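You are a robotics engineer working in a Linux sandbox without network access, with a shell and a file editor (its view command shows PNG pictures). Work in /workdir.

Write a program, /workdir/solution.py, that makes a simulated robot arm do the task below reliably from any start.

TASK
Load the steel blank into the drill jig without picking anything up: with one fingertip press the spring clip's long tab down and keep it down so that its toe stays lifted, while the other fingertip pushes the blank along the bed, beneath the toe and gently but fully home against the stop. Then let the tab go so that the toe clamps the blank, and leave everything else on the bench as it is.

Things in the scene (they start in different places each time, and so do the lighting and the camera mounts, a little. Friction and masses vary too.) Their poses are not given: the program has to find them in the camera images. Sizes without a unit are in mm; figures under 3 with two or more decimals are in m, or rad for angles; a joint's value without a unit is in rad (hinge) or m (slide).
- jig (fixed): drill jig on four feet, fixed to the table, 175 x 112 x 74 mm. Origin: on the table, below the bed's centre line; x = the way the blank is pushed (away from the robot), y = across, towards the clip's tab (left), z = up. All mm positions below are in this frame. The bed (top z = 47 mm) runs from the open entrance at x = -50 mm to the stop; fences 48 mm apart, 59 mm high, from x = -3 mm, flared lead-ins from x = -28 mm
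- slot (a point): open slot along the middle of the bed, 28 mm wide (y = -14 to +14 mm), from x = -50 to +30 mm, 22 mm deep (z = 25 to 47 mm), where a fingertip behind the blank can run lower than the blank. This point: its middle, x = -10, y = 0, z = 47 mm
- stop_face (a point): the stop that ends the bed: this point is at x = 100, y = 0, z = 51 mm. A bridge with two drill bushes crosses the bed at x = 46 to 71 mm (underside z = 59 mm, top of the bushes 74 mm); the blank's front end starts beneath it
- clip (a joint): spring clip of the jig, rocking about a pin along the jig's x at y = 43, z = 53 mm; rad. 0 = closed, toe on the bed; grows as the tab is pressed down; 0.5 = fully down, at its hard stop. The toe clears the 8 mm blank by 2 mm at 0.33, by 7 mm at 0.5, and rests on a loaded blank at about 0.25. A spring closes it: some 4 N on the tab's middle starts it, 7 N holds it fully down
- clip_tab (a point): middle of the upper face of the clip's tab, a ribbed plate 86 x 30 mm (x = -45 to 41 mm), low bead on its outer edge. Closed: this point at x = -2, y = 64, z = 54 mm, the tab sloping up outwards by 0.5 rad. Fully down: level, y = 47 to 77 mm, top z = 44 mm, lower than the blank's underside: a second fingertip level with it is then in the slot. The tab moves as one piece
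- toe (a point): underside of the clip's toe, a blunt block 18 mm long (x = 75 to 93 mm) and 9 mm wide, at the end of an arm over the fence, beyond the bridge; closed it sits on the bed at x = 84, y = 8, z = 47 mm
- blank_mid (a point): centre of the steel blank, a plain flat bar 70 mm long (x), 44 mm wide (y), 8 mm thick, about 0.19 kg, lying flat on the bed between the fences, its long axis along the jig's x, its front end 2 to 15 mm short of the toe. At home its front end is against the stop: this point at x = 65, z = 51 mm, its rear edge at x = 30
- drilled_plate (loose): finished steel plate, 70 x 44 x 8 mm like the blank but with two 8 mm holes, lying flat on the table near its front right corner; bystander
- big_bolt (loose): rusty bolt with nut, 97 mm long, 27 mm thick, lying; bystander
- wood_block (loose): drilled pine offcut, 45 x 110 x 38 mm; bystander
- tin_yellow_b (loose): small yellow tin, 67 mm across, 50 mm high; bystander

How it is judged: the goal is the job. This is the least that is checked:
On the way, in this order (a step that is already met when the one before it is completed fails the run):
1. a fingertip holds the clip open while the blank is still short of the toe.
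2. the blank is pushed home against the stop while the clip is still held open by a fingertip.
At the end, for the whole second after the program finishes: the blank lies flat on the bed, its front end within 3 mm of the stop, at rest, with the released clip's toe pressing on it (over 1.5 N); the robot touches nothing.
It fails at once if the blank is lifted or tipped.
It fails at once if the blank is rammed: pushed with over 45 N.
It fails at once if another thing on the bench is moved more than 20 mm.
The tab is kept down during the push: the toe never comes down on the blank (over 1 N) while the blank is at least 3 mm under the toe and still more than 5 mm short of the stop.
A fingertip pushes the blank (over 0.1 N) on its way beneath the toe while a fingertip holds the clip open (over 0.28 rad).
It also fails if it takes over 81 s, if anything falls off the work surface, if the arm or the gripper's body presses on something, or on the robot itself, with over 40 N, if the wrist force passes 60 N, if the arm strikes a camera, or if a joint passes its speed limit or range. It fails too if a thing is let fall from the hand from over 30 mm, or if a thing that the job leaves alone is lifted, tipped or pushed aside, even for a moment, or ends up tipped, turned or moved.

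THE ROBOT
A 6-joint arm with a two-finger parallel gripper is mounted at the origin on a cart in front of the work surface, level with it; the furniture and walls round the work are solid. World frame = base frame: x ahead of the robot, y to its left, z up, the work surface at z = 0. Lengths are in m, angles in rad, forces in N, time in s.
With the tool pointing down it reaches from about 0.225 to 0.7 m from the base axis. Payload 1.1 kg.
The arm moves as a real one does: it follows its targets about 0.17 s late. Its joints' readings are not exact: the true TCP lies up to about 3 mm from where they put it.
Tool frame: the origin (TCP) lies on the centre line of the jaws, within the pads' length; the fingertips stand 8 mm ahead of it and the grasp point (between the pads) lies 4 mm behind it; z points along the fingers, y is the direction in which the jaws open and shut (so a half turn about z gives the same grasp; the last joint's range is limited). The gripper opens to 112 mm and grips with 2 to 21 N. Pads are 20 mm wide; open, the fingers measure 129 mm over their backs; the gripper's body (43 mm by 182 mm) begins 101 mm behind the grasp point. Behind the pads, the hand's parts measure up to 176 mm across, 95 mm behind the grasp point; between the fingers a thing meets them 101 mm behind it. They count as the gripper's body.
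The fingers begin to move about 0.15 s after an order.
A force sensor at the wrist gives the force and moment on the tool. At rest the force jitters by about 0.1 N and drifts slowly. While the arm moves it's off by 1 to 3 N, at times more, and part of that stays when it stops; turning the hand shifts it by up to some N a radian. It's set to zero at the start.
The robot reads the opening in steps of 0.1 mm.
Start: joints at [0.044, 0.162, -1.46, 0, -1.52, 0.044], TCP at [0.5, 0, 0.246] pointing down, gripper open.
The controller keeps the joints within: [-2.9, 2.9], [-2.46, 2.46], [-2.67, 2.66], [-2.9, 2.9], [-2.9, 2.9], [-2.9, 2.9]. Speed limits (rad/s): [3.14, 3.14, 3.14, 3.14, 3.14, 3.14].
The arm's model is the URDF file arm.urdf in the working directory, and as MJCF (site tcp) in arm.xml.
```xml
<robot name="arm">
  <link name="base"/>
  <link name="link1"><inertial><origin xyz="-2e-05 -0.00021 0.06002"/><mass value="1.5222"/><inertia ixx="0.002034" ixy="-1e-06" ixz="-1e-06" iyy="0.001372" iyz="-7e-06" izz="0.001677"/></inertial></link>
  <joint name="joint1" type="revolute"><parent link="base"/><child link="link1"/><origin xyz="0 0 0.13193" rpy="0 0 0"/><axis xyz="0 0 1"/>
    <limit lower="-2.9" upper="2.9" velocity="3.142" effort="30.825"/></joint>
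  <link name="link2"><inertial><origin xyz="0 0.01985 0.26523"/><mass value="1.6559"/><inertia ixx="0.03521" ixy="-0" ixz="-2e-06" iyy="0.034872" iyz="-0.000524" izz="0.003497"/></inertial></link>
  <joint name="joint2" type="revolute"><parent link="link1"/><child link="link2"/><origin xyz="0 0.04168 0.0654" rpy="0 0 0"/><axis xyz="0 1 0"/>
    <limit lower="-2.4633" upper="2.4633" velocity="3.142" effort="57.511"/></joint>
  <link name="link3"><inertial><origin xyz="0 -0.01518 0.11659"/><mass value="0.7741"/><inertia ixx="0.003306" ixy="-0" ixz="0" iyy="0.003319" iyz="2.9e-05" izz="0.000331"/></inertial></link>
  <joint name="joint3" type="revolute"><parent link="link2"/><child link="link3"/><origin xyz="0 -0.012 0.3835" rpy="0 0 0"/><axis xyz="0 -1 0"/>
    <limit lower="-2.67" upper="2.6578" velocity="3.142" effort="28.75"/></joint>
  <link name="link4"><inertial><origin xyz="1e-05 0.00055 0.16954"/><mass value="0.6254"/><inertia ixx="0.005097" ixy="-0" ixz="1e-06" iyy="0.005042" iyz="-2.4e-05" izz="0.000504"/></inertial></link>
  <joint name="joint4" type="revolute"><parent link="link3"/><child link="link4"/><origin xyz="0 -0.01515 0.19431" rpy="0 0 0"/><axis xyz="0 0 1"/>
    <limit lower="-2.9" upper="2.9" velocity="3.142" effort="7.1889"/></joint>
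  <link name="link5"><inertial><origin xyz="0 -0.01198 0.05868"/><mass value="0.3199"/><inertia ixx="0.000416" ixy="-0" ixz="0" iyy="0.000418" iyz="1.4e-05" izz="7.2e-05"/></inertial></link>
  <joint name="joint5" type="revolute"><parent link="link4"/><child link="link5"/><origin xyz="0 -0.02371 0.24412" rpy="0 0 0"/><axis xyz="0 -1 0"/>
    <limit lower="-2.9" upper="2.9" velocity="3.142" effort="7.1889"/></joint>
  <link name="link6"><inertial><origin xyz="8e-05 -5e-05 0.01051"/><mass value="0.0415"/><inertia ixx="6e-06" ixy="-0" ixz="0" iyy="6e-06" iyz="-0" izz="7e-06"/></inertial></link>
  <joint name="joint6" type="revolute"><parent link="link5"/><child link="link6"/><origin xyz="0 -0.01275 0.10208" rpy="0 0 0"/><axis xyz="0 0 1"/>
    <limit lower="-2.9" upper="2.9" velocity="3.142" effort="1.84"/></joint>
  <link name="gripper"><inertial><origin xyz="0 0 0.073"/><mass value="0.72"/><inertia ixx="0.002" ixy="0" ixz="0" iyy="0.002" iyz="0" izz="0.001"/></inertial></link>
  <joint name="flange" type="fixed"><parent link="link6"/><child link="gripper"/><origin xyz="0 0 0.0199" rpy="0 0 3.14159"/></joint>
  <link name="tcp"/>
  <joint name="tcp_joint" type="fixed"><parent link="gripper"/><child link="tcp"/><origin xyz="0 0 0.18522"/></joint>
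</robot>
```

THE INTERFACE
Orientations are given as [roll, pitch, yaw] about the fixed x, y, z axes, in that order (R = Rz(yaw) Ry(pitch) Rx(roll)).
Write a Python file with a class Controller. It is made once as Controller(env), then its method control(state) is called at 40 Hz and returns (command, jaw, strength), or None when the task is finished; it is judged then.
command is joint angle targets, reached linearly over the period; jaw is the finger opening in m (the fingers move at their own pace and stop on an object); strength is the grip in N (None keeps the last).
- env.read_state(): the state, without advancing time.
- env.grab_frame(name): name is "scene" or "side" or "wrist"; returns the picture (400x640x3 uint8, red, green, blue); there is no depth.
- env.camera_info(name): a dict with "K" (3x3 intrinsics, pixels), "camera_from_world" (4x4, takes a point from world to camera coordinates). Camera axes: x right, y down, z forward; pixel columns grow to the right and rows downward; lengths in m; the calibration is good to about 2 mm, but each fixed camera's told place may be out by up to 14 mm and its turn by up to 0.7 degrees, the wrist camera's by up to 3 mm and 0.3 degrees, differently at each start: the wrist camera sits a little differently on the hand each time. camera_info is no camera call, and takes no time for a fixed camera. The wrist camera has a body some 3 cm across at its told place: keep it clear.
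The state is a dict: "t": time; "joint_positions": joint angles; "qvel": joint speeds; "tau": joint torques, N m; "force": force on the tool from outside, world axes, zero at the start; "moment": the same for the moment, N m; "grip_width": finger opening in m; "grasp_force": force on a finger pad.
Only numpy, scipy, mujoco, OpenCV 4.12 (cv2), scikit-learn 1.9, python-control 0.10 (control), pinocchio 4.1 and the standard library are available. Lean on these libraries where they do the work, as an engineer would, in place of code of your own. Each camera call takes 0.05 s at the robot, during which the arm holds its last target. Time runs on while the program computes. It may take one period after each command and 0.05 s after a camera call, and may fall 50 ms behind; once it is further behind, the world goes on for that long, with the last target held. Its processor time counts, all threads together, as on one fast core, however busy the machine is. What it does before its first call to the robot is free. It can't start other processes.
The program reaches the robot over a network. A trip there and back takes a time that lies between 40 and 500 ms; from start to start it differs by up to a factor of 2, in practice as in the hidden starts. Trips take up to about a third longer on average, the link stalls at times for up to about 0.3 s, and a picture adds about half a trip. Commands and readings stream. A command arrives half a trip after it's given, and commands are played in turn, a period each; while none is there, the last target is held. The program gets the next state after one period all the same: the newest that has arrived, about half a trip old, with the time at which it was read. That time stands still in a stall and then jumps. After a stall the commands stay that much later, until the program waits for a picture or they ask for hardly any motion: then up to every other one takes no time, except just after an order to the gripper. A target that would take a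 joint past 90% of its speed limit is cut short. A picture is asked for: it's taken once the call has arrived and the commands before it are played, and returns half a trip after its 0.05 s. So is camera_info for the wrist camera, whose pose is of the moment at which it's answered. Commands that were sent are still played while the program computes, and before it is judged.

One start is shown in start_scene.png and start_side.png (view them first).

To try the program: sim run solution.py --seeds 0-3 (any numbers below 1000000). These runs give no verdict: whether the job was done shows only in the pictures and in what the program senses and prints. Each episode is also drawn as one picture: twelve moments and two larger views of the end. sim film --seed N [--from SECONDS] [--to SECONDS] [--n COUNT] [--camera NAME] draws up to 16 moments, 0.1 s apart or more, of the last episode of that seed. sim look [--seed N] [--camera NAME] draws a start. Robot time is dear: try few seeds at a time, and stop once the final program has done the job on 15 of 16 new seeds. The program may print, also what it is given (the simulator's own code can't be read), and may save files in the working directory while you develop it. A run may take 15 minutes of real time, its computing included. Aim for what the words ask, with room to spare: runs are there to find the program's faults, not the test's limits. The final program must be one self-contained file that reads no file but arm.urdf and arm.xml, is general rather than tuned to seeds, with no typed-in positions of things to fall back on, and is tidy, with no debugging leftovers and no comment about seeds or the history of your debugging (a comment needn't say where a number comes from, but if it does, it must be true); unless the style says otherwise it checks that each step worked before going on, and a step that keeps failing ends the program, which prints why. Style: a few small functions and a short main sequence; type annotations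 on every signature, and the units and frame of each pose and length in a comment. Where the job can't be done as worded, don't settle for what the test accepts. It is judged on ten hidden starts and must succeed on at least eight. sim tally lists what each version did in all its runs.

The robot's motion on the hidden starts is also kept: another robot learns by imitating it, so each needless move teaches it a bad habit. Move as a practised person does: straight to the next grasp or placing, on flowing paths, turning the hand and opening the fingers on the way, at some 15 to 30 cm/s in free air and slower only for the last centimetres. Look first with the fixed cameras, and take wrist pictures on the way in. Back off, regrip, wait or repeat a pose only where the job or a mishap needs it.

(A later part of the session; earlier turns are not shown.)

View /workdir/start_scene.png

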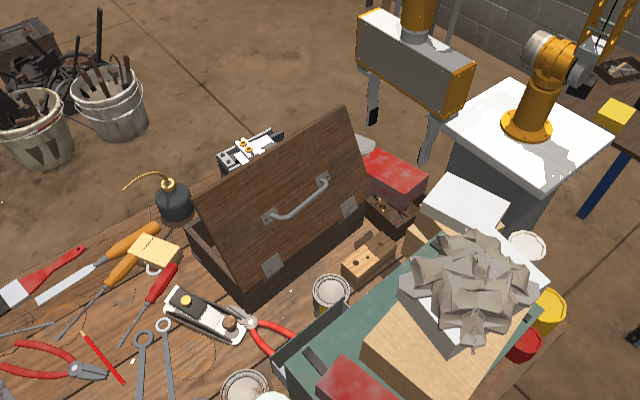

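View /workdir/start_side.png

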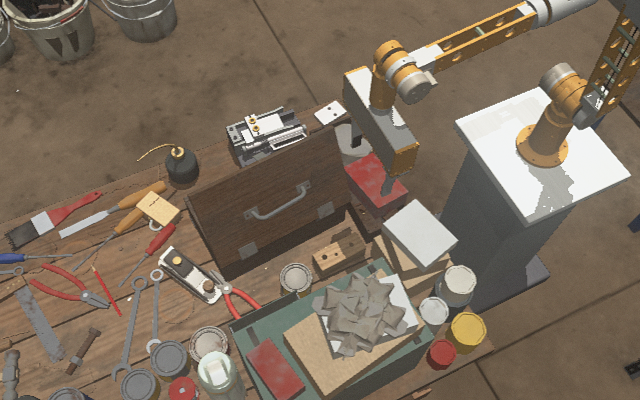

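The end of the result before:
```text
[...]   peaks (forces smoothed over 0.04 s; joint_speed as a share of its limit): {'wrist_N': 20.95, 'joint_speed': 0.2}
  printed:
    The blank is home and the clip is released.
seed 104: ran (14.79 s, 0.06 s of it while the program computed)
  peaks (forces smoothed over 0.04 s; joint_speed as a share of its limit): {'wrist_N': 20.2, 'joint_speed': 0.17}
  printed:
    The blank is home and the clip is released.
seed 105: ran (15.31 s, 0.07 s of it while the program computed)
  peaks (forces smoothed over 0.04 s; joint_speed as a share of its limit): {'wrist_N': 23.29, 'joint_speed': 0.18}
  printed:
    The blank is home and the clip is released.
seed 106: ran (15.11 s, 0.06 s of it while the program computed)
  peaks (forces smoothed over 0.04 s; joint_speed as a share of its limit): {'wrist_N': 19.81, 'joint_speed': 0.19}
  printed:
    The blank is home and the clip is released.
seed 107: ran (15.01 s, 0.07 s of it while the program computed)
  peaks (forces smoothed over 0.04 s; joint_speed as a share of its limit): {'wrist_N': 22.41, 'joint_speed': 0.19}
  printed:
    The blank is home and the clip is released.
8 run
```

```bash
cd /workdir; cat > dev/ends.py <<'E'
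import sys,glob,cv2,numpy as np
ims=[]
for s in range(int(sys.argv[1]),int(sys.argv[2])+1):
    im=cv2.imread(sorted(glob.glob(f'pics/film_*_{s}.png'))[-1]);c=cv2.resize(im[690:990,170:410],None,fx=2,fy=2,interpolation=cv2.INTER_CUBIC);cv2.putText(c,str(s),(5,25),0,.8,(0,255,255),2);ims.append(c)
cv2.imwrite('dev/m.png',np.vstack([np.hstack(ims[i:i+4]) for i in range(0,len(ims),4)]))
E
python dev/ends.py 100 107; sim film --seed 101 --from 6 --to 13.5 --n 16 --camera wrist | tee /tmp/o; cp $(grep -o '/workdir.*png' /tmp/o) dev/film.png
```

View /workdir/dev/m.png

View /workdir/dev/film.png

```text
picture: /workdir/pics/part_0_101.png
```

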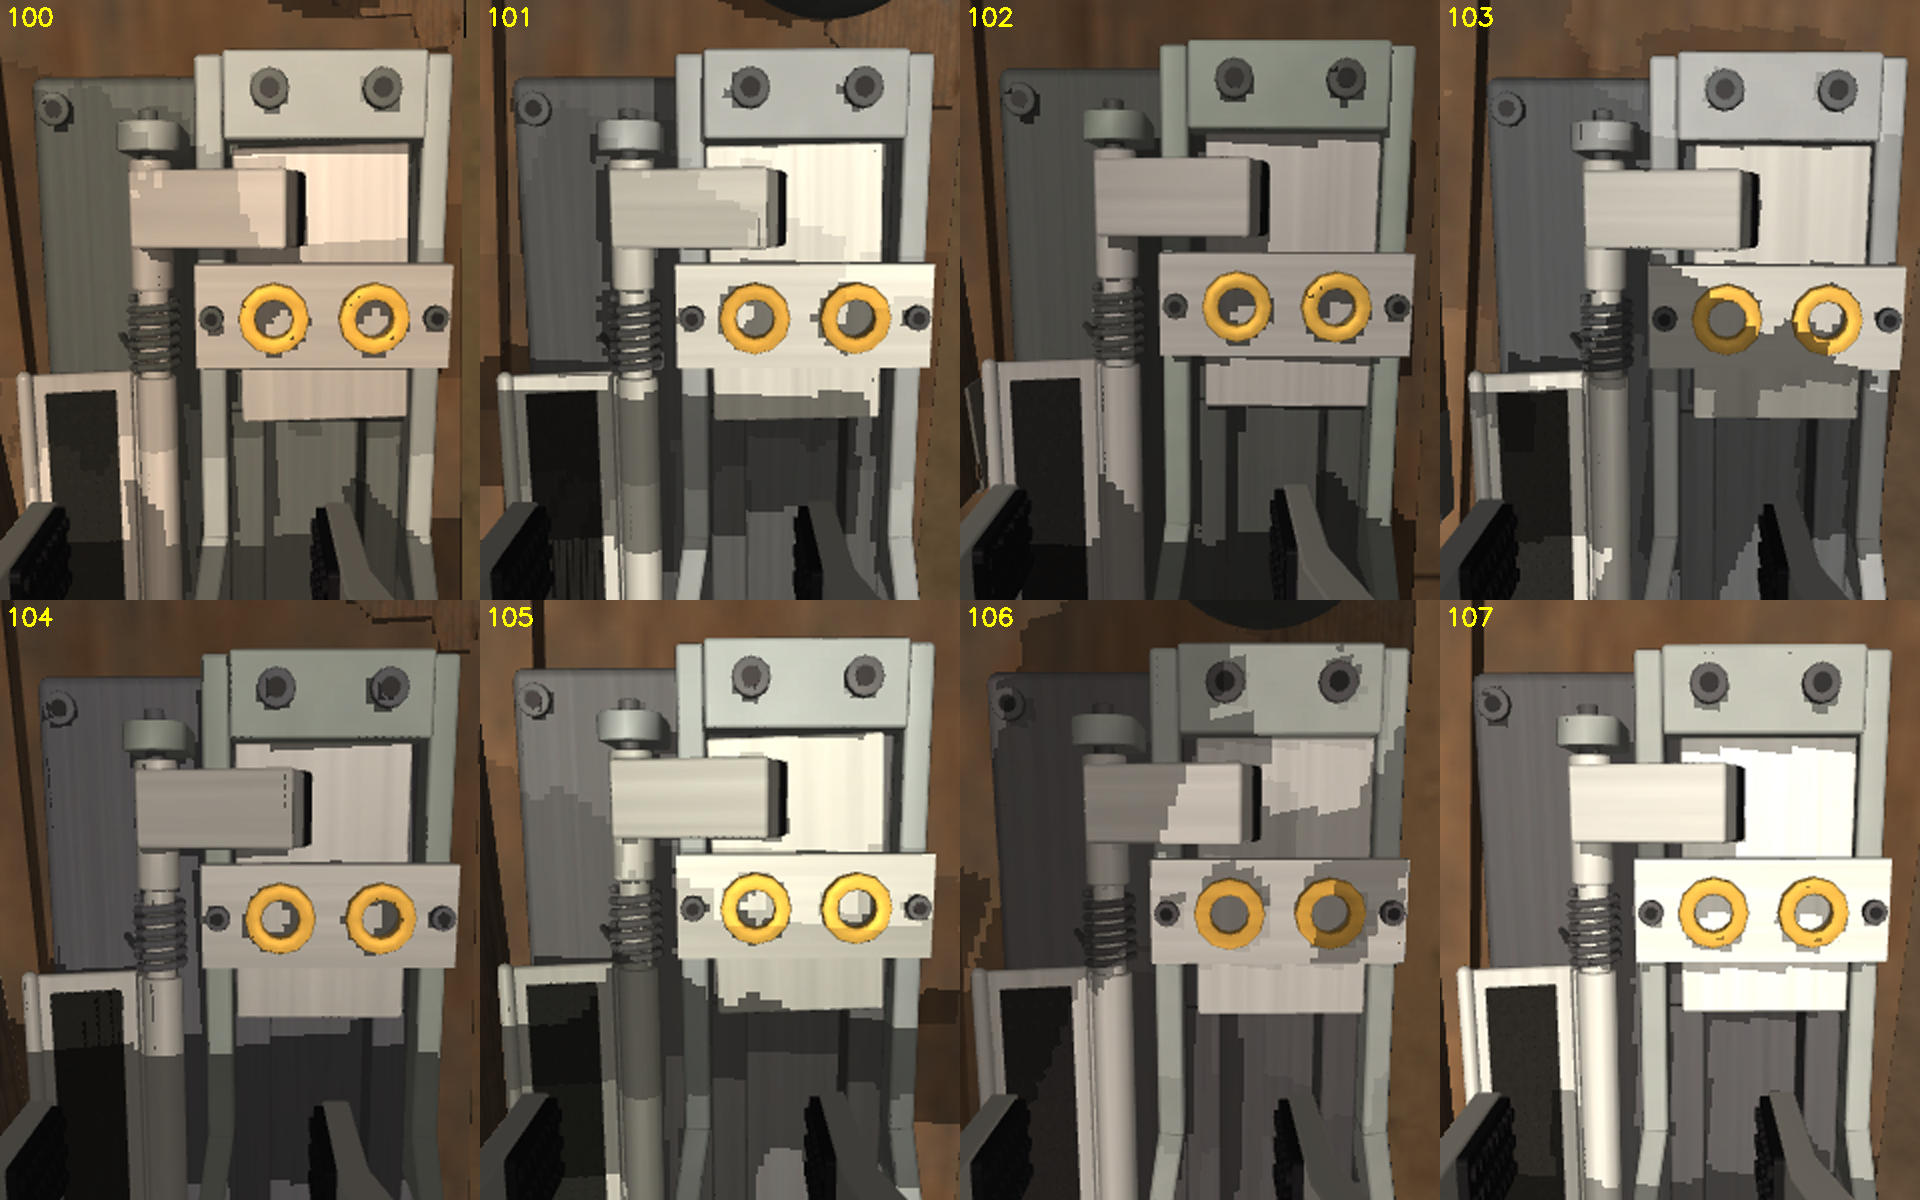

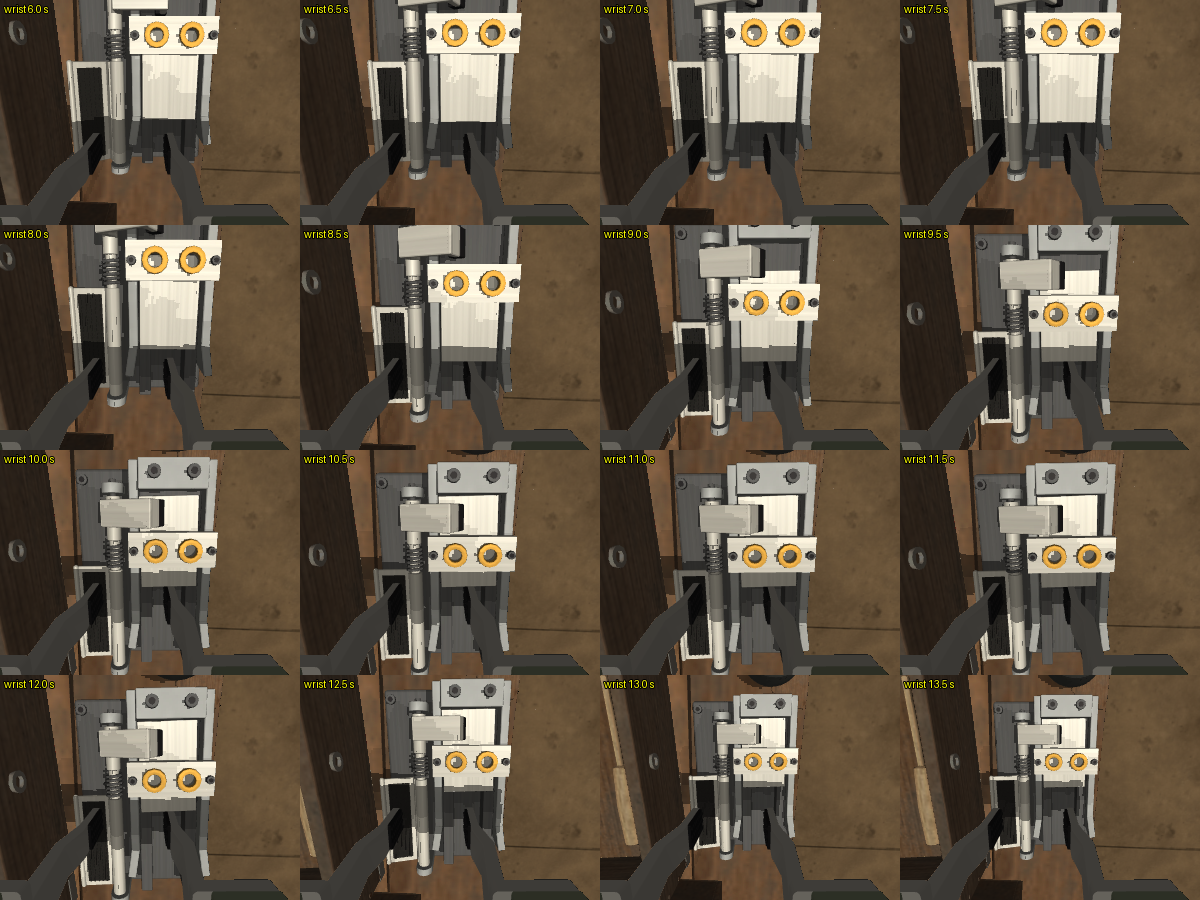

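```bash
cd /workdir; sim run solution.py --seeds 108-115 | grep -v drawn; python dev/ends.py 108 115; sim tally; cp $(ls pics/film_*_111.png | tail -1) dev/film.png
```

View /workdir/dev/m.png

View /workdir/dev/film.png

```text
seed 108: ran (13.6 s, 0.07 s of it while the program computed)
  peaks (forces smoothed over 0.04 s; joint_speed as a share of its limit): {'wrist_N': 24.1, 'joint_speed': 0.19}
  printed:
    The blank is home and the clip is released.
seed 109: ran (13.45 s, 0.07 s of it while the program computed)
  peaks (forces smoothed over 0.04 s; joint_speed as a share of its limit): {'wrist_N': 18.89, 'joint_speed': 0.17}
  printed:
    The blank is home and the clip is released.
seed 110: ran (15.78 s, 0.07 s of it while the program computed)
  peaks (forces smoothed over 0.04 s; joint_speed as a share of its limit): {'wrist_N': 20.5, 'joint_speed': 0.18}
  printed:
    The blank is home and the clip is released.
seed 111: ran (15.19 s, 0.07 s of it while the program computed)
  peaks (forces smoothed over 0.04 s; joint_speed as a share of its limit): {'wrist_N': 25.74, 'joint_speed': 0.19}
  printed:
    The blank is home and the clip is released.
seed 112: ran (13.86 s, 0.06 s of it while the program computed)
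  peaks (forces smoothed over 0.04 s; joint_speed as a share of its limit): {'wrist_N': 21.49, 'joint_speed': 0.17}
  printed:
    The blank is home and the clip is released.
seed 113: ran (15.04 s, 0.07 s of it while the program computed)
  peaks (forces smoothed over 0.04 s; joint_speed as a share of its limit): {'wrist_N': 26.72, 'joint_speed': 0.19}
  printed:
    The blank is home and the clip is released.
seed 114: ran (14.17 s, 0.07 s of it while the program computed)
  peaks (forces smoothed over 0.04 s; joint_speed as a share of its limit): {'wrist_N': 19.48, 'joint_speed': 0.18}
  printed:
    The blank is home and the clip is released.
seed 115: ran (13.72 s, 0.07 s of it while the program computed)
  peaks (forces smoothed over 0.04 s; joint_speed as a share of its limit): {'wrist_N': 17.53, 'joint_speed': 0.19}
  printed:
    The blank is home and the clip is released.
8 run
version 1, dev/probe0.py: 1 runs, on seeds 0; peak wrist force 0 N, highest fall 0 mm, largest shift of a thing to be left alone 0 mm
version 2, dev/probe1.py: 1 runs, on seeds 0; peak wrist force 1 N, highest fall 0 mm, largest shift of a thing to be left alone 0 mm
version 3, dev/probe2.py: 1 runs, on seeds 1; peak wrist force 20 N, highest fall 1 mm, largest shift of a thing to be left alone 0 mm
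version 4, dev/logged.py: 2 runs, on seeds 1-2; peak wrist force 22 N, highest fall 0 mm, largest shift of a thing to be left alone 0 mm
version 5, dev/logged.py: 4 runs, on seeds 3-6; peak wrist force 24 N, highest fall 0 mm, largest shift of a thing to be left alone 0 mm
version 6, dev/logged.py: 4 runs, on seeds 3-6; peak wrist force 22 N, highest fall 0 mm, largest shift of a thing to be left alone 0 mm
version 7, dev/logged.py: 4 runs, on seeds 7-10; peak wrist force 24 N, highest fall 0 mm, largest shift of a thing to be left alone 0 mm
version 8, solution.py as it stands: 16 runs, on seeds 100-115; peak wrist force 27 N, highest fall 0 mm, largest shift of a thing to be left alone 0 mm
```

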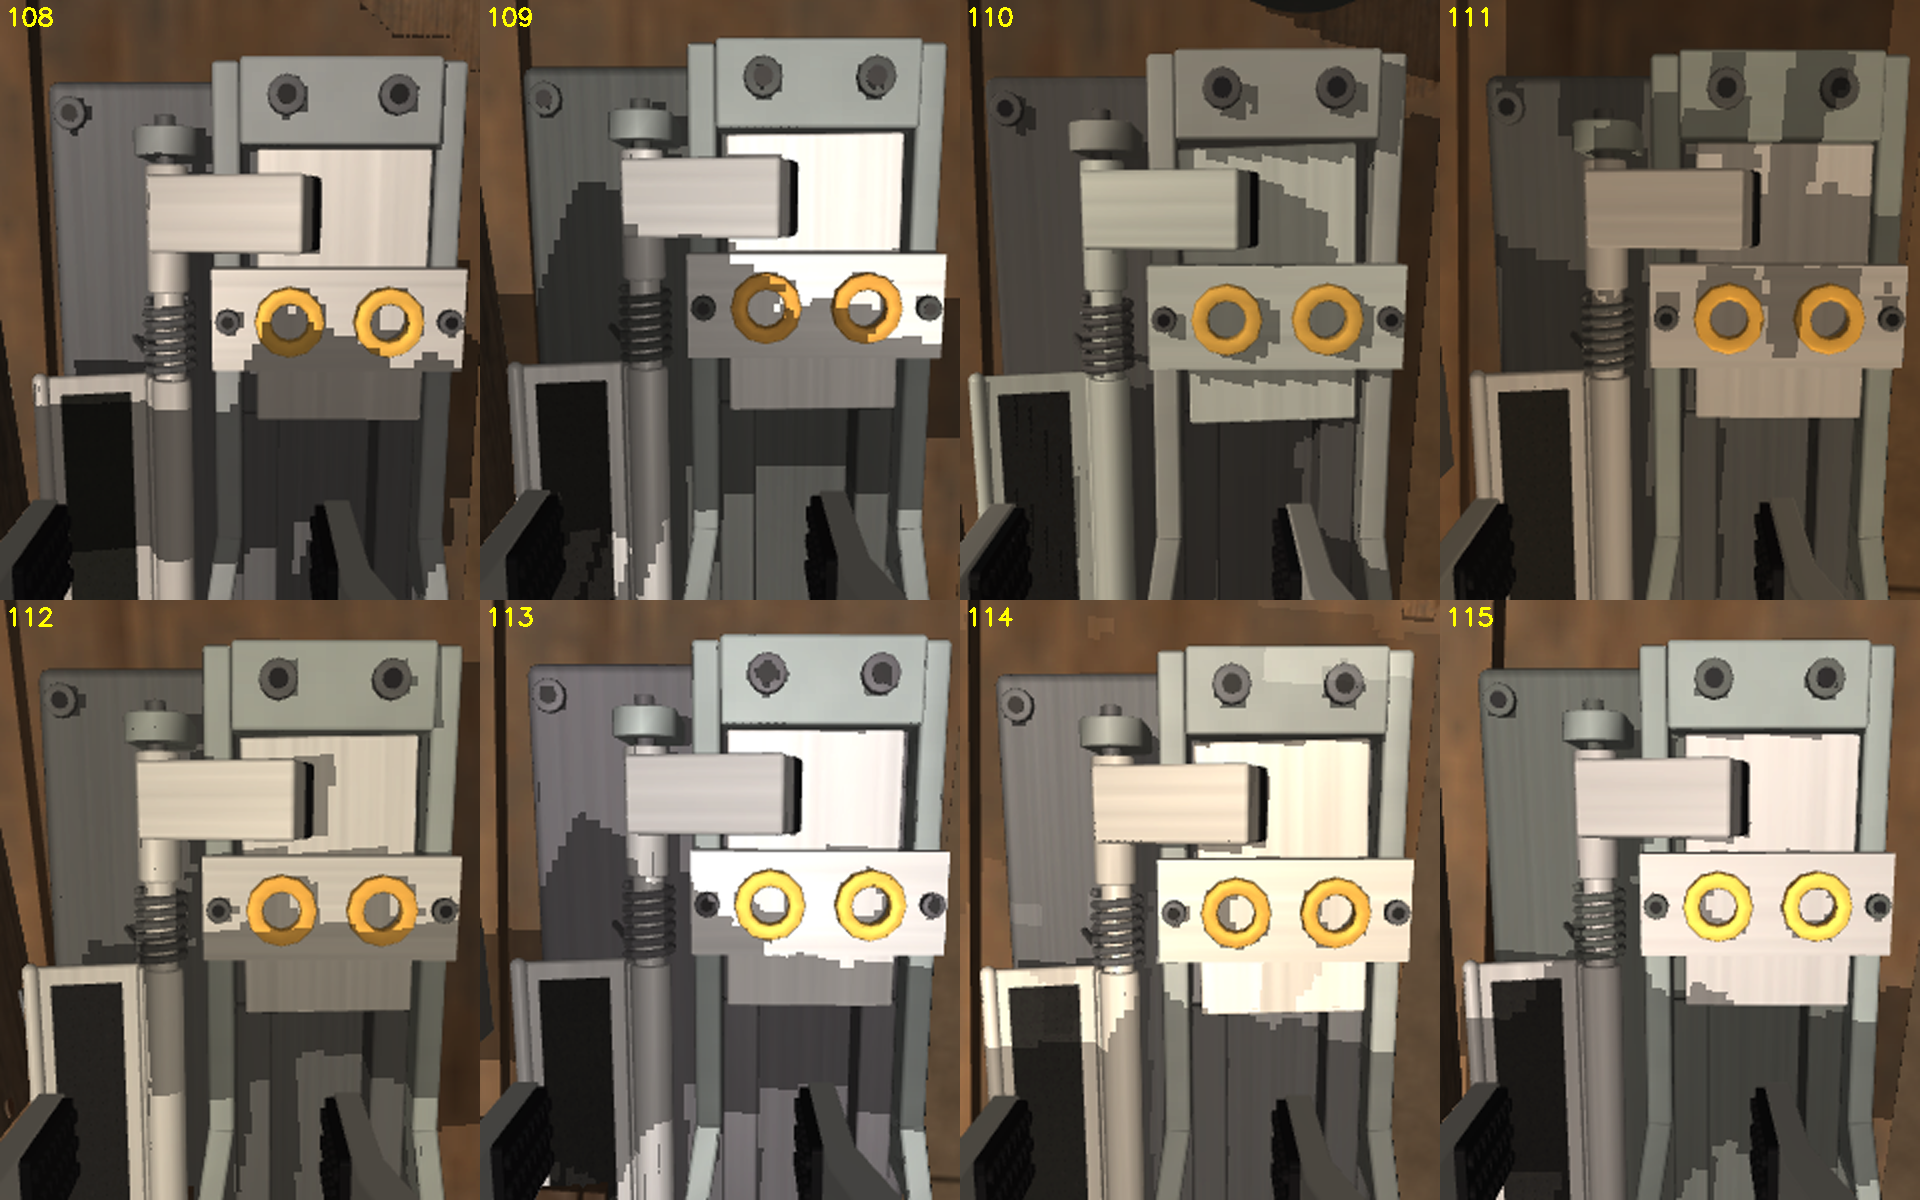

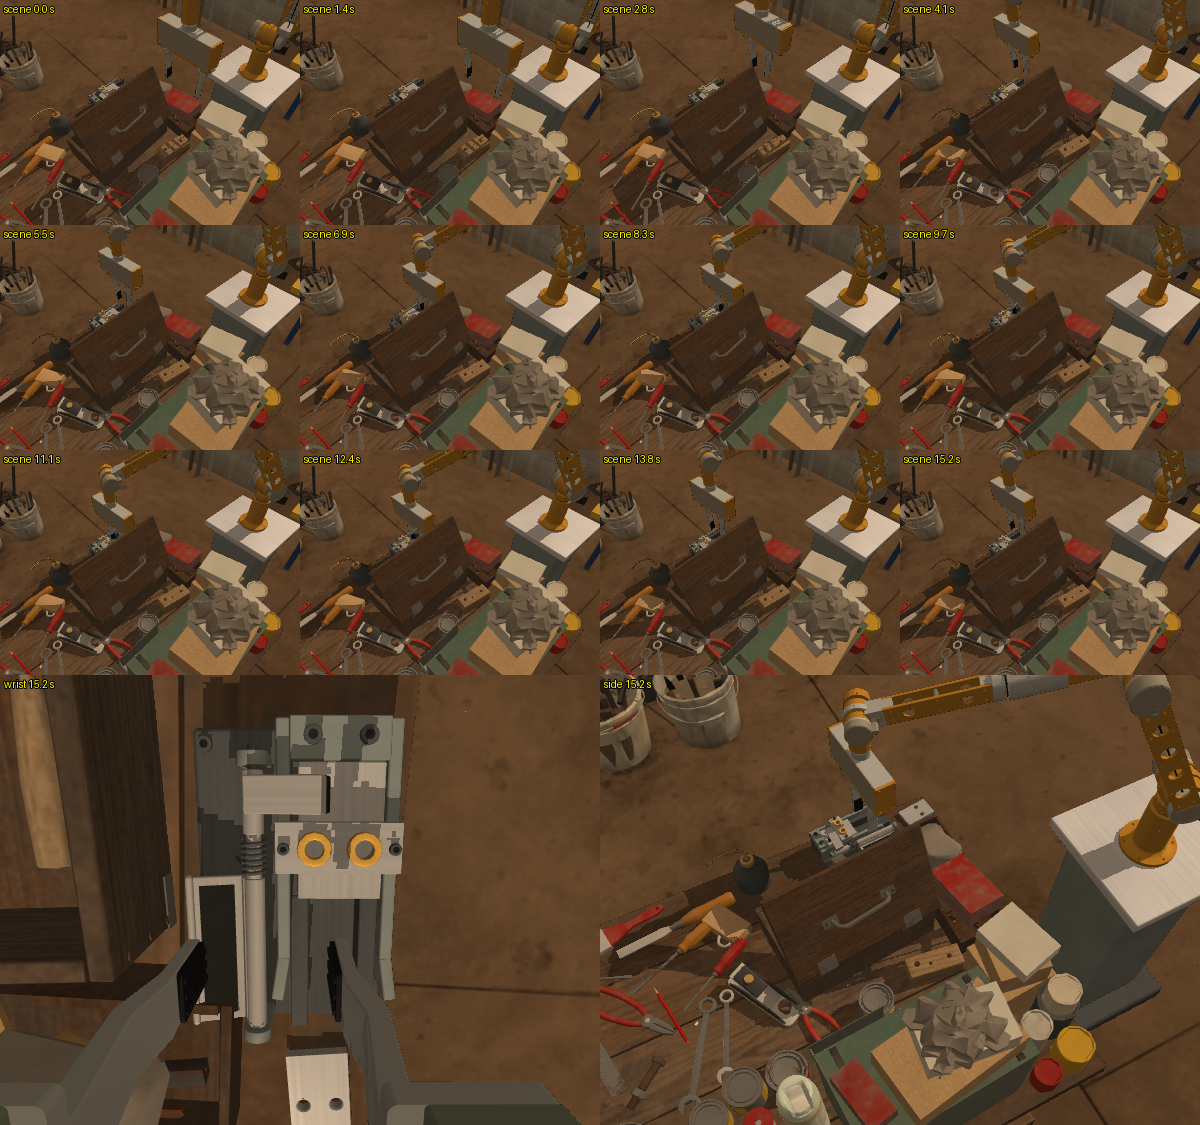

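```bash
cd /workdir; sim film --seed 111 --from 5.5 --to 13.5 --n 12 --camera wrist | tee /tmp/o; cp $(grep -o '/workdir.*png' /tmp/o) dev/film.png; rm -rf __pycache__
```

View /workdir/dev/film.png

```text
picture: /workdir/pics/part_1_111.png
```

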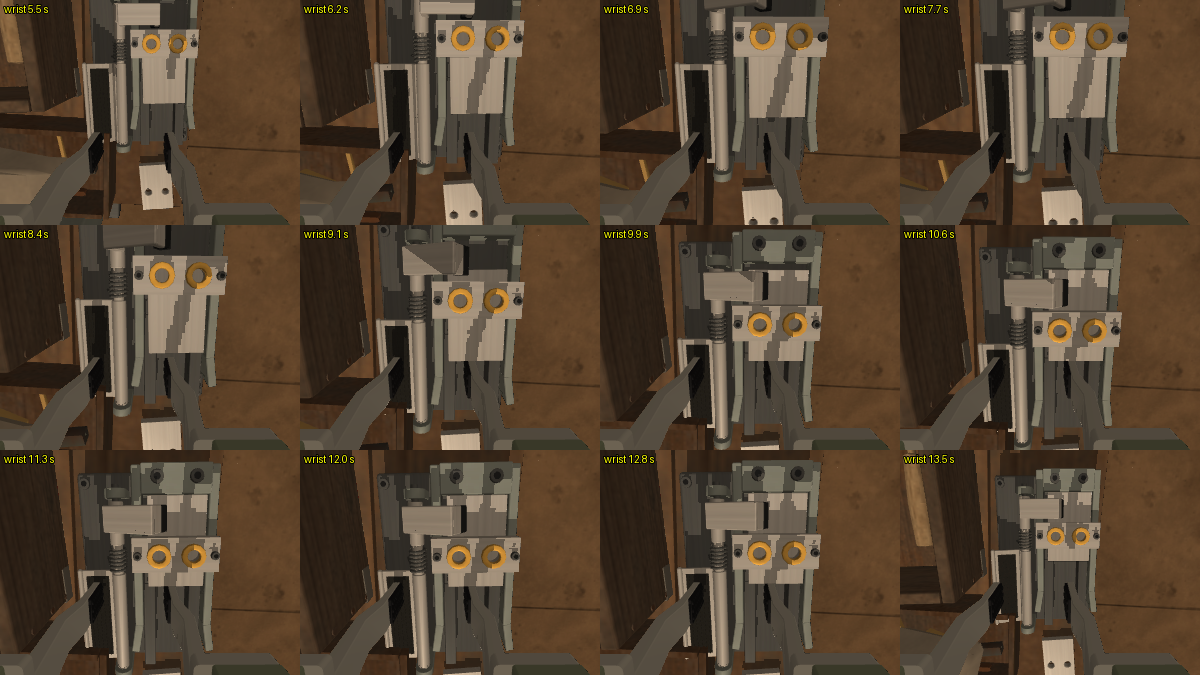

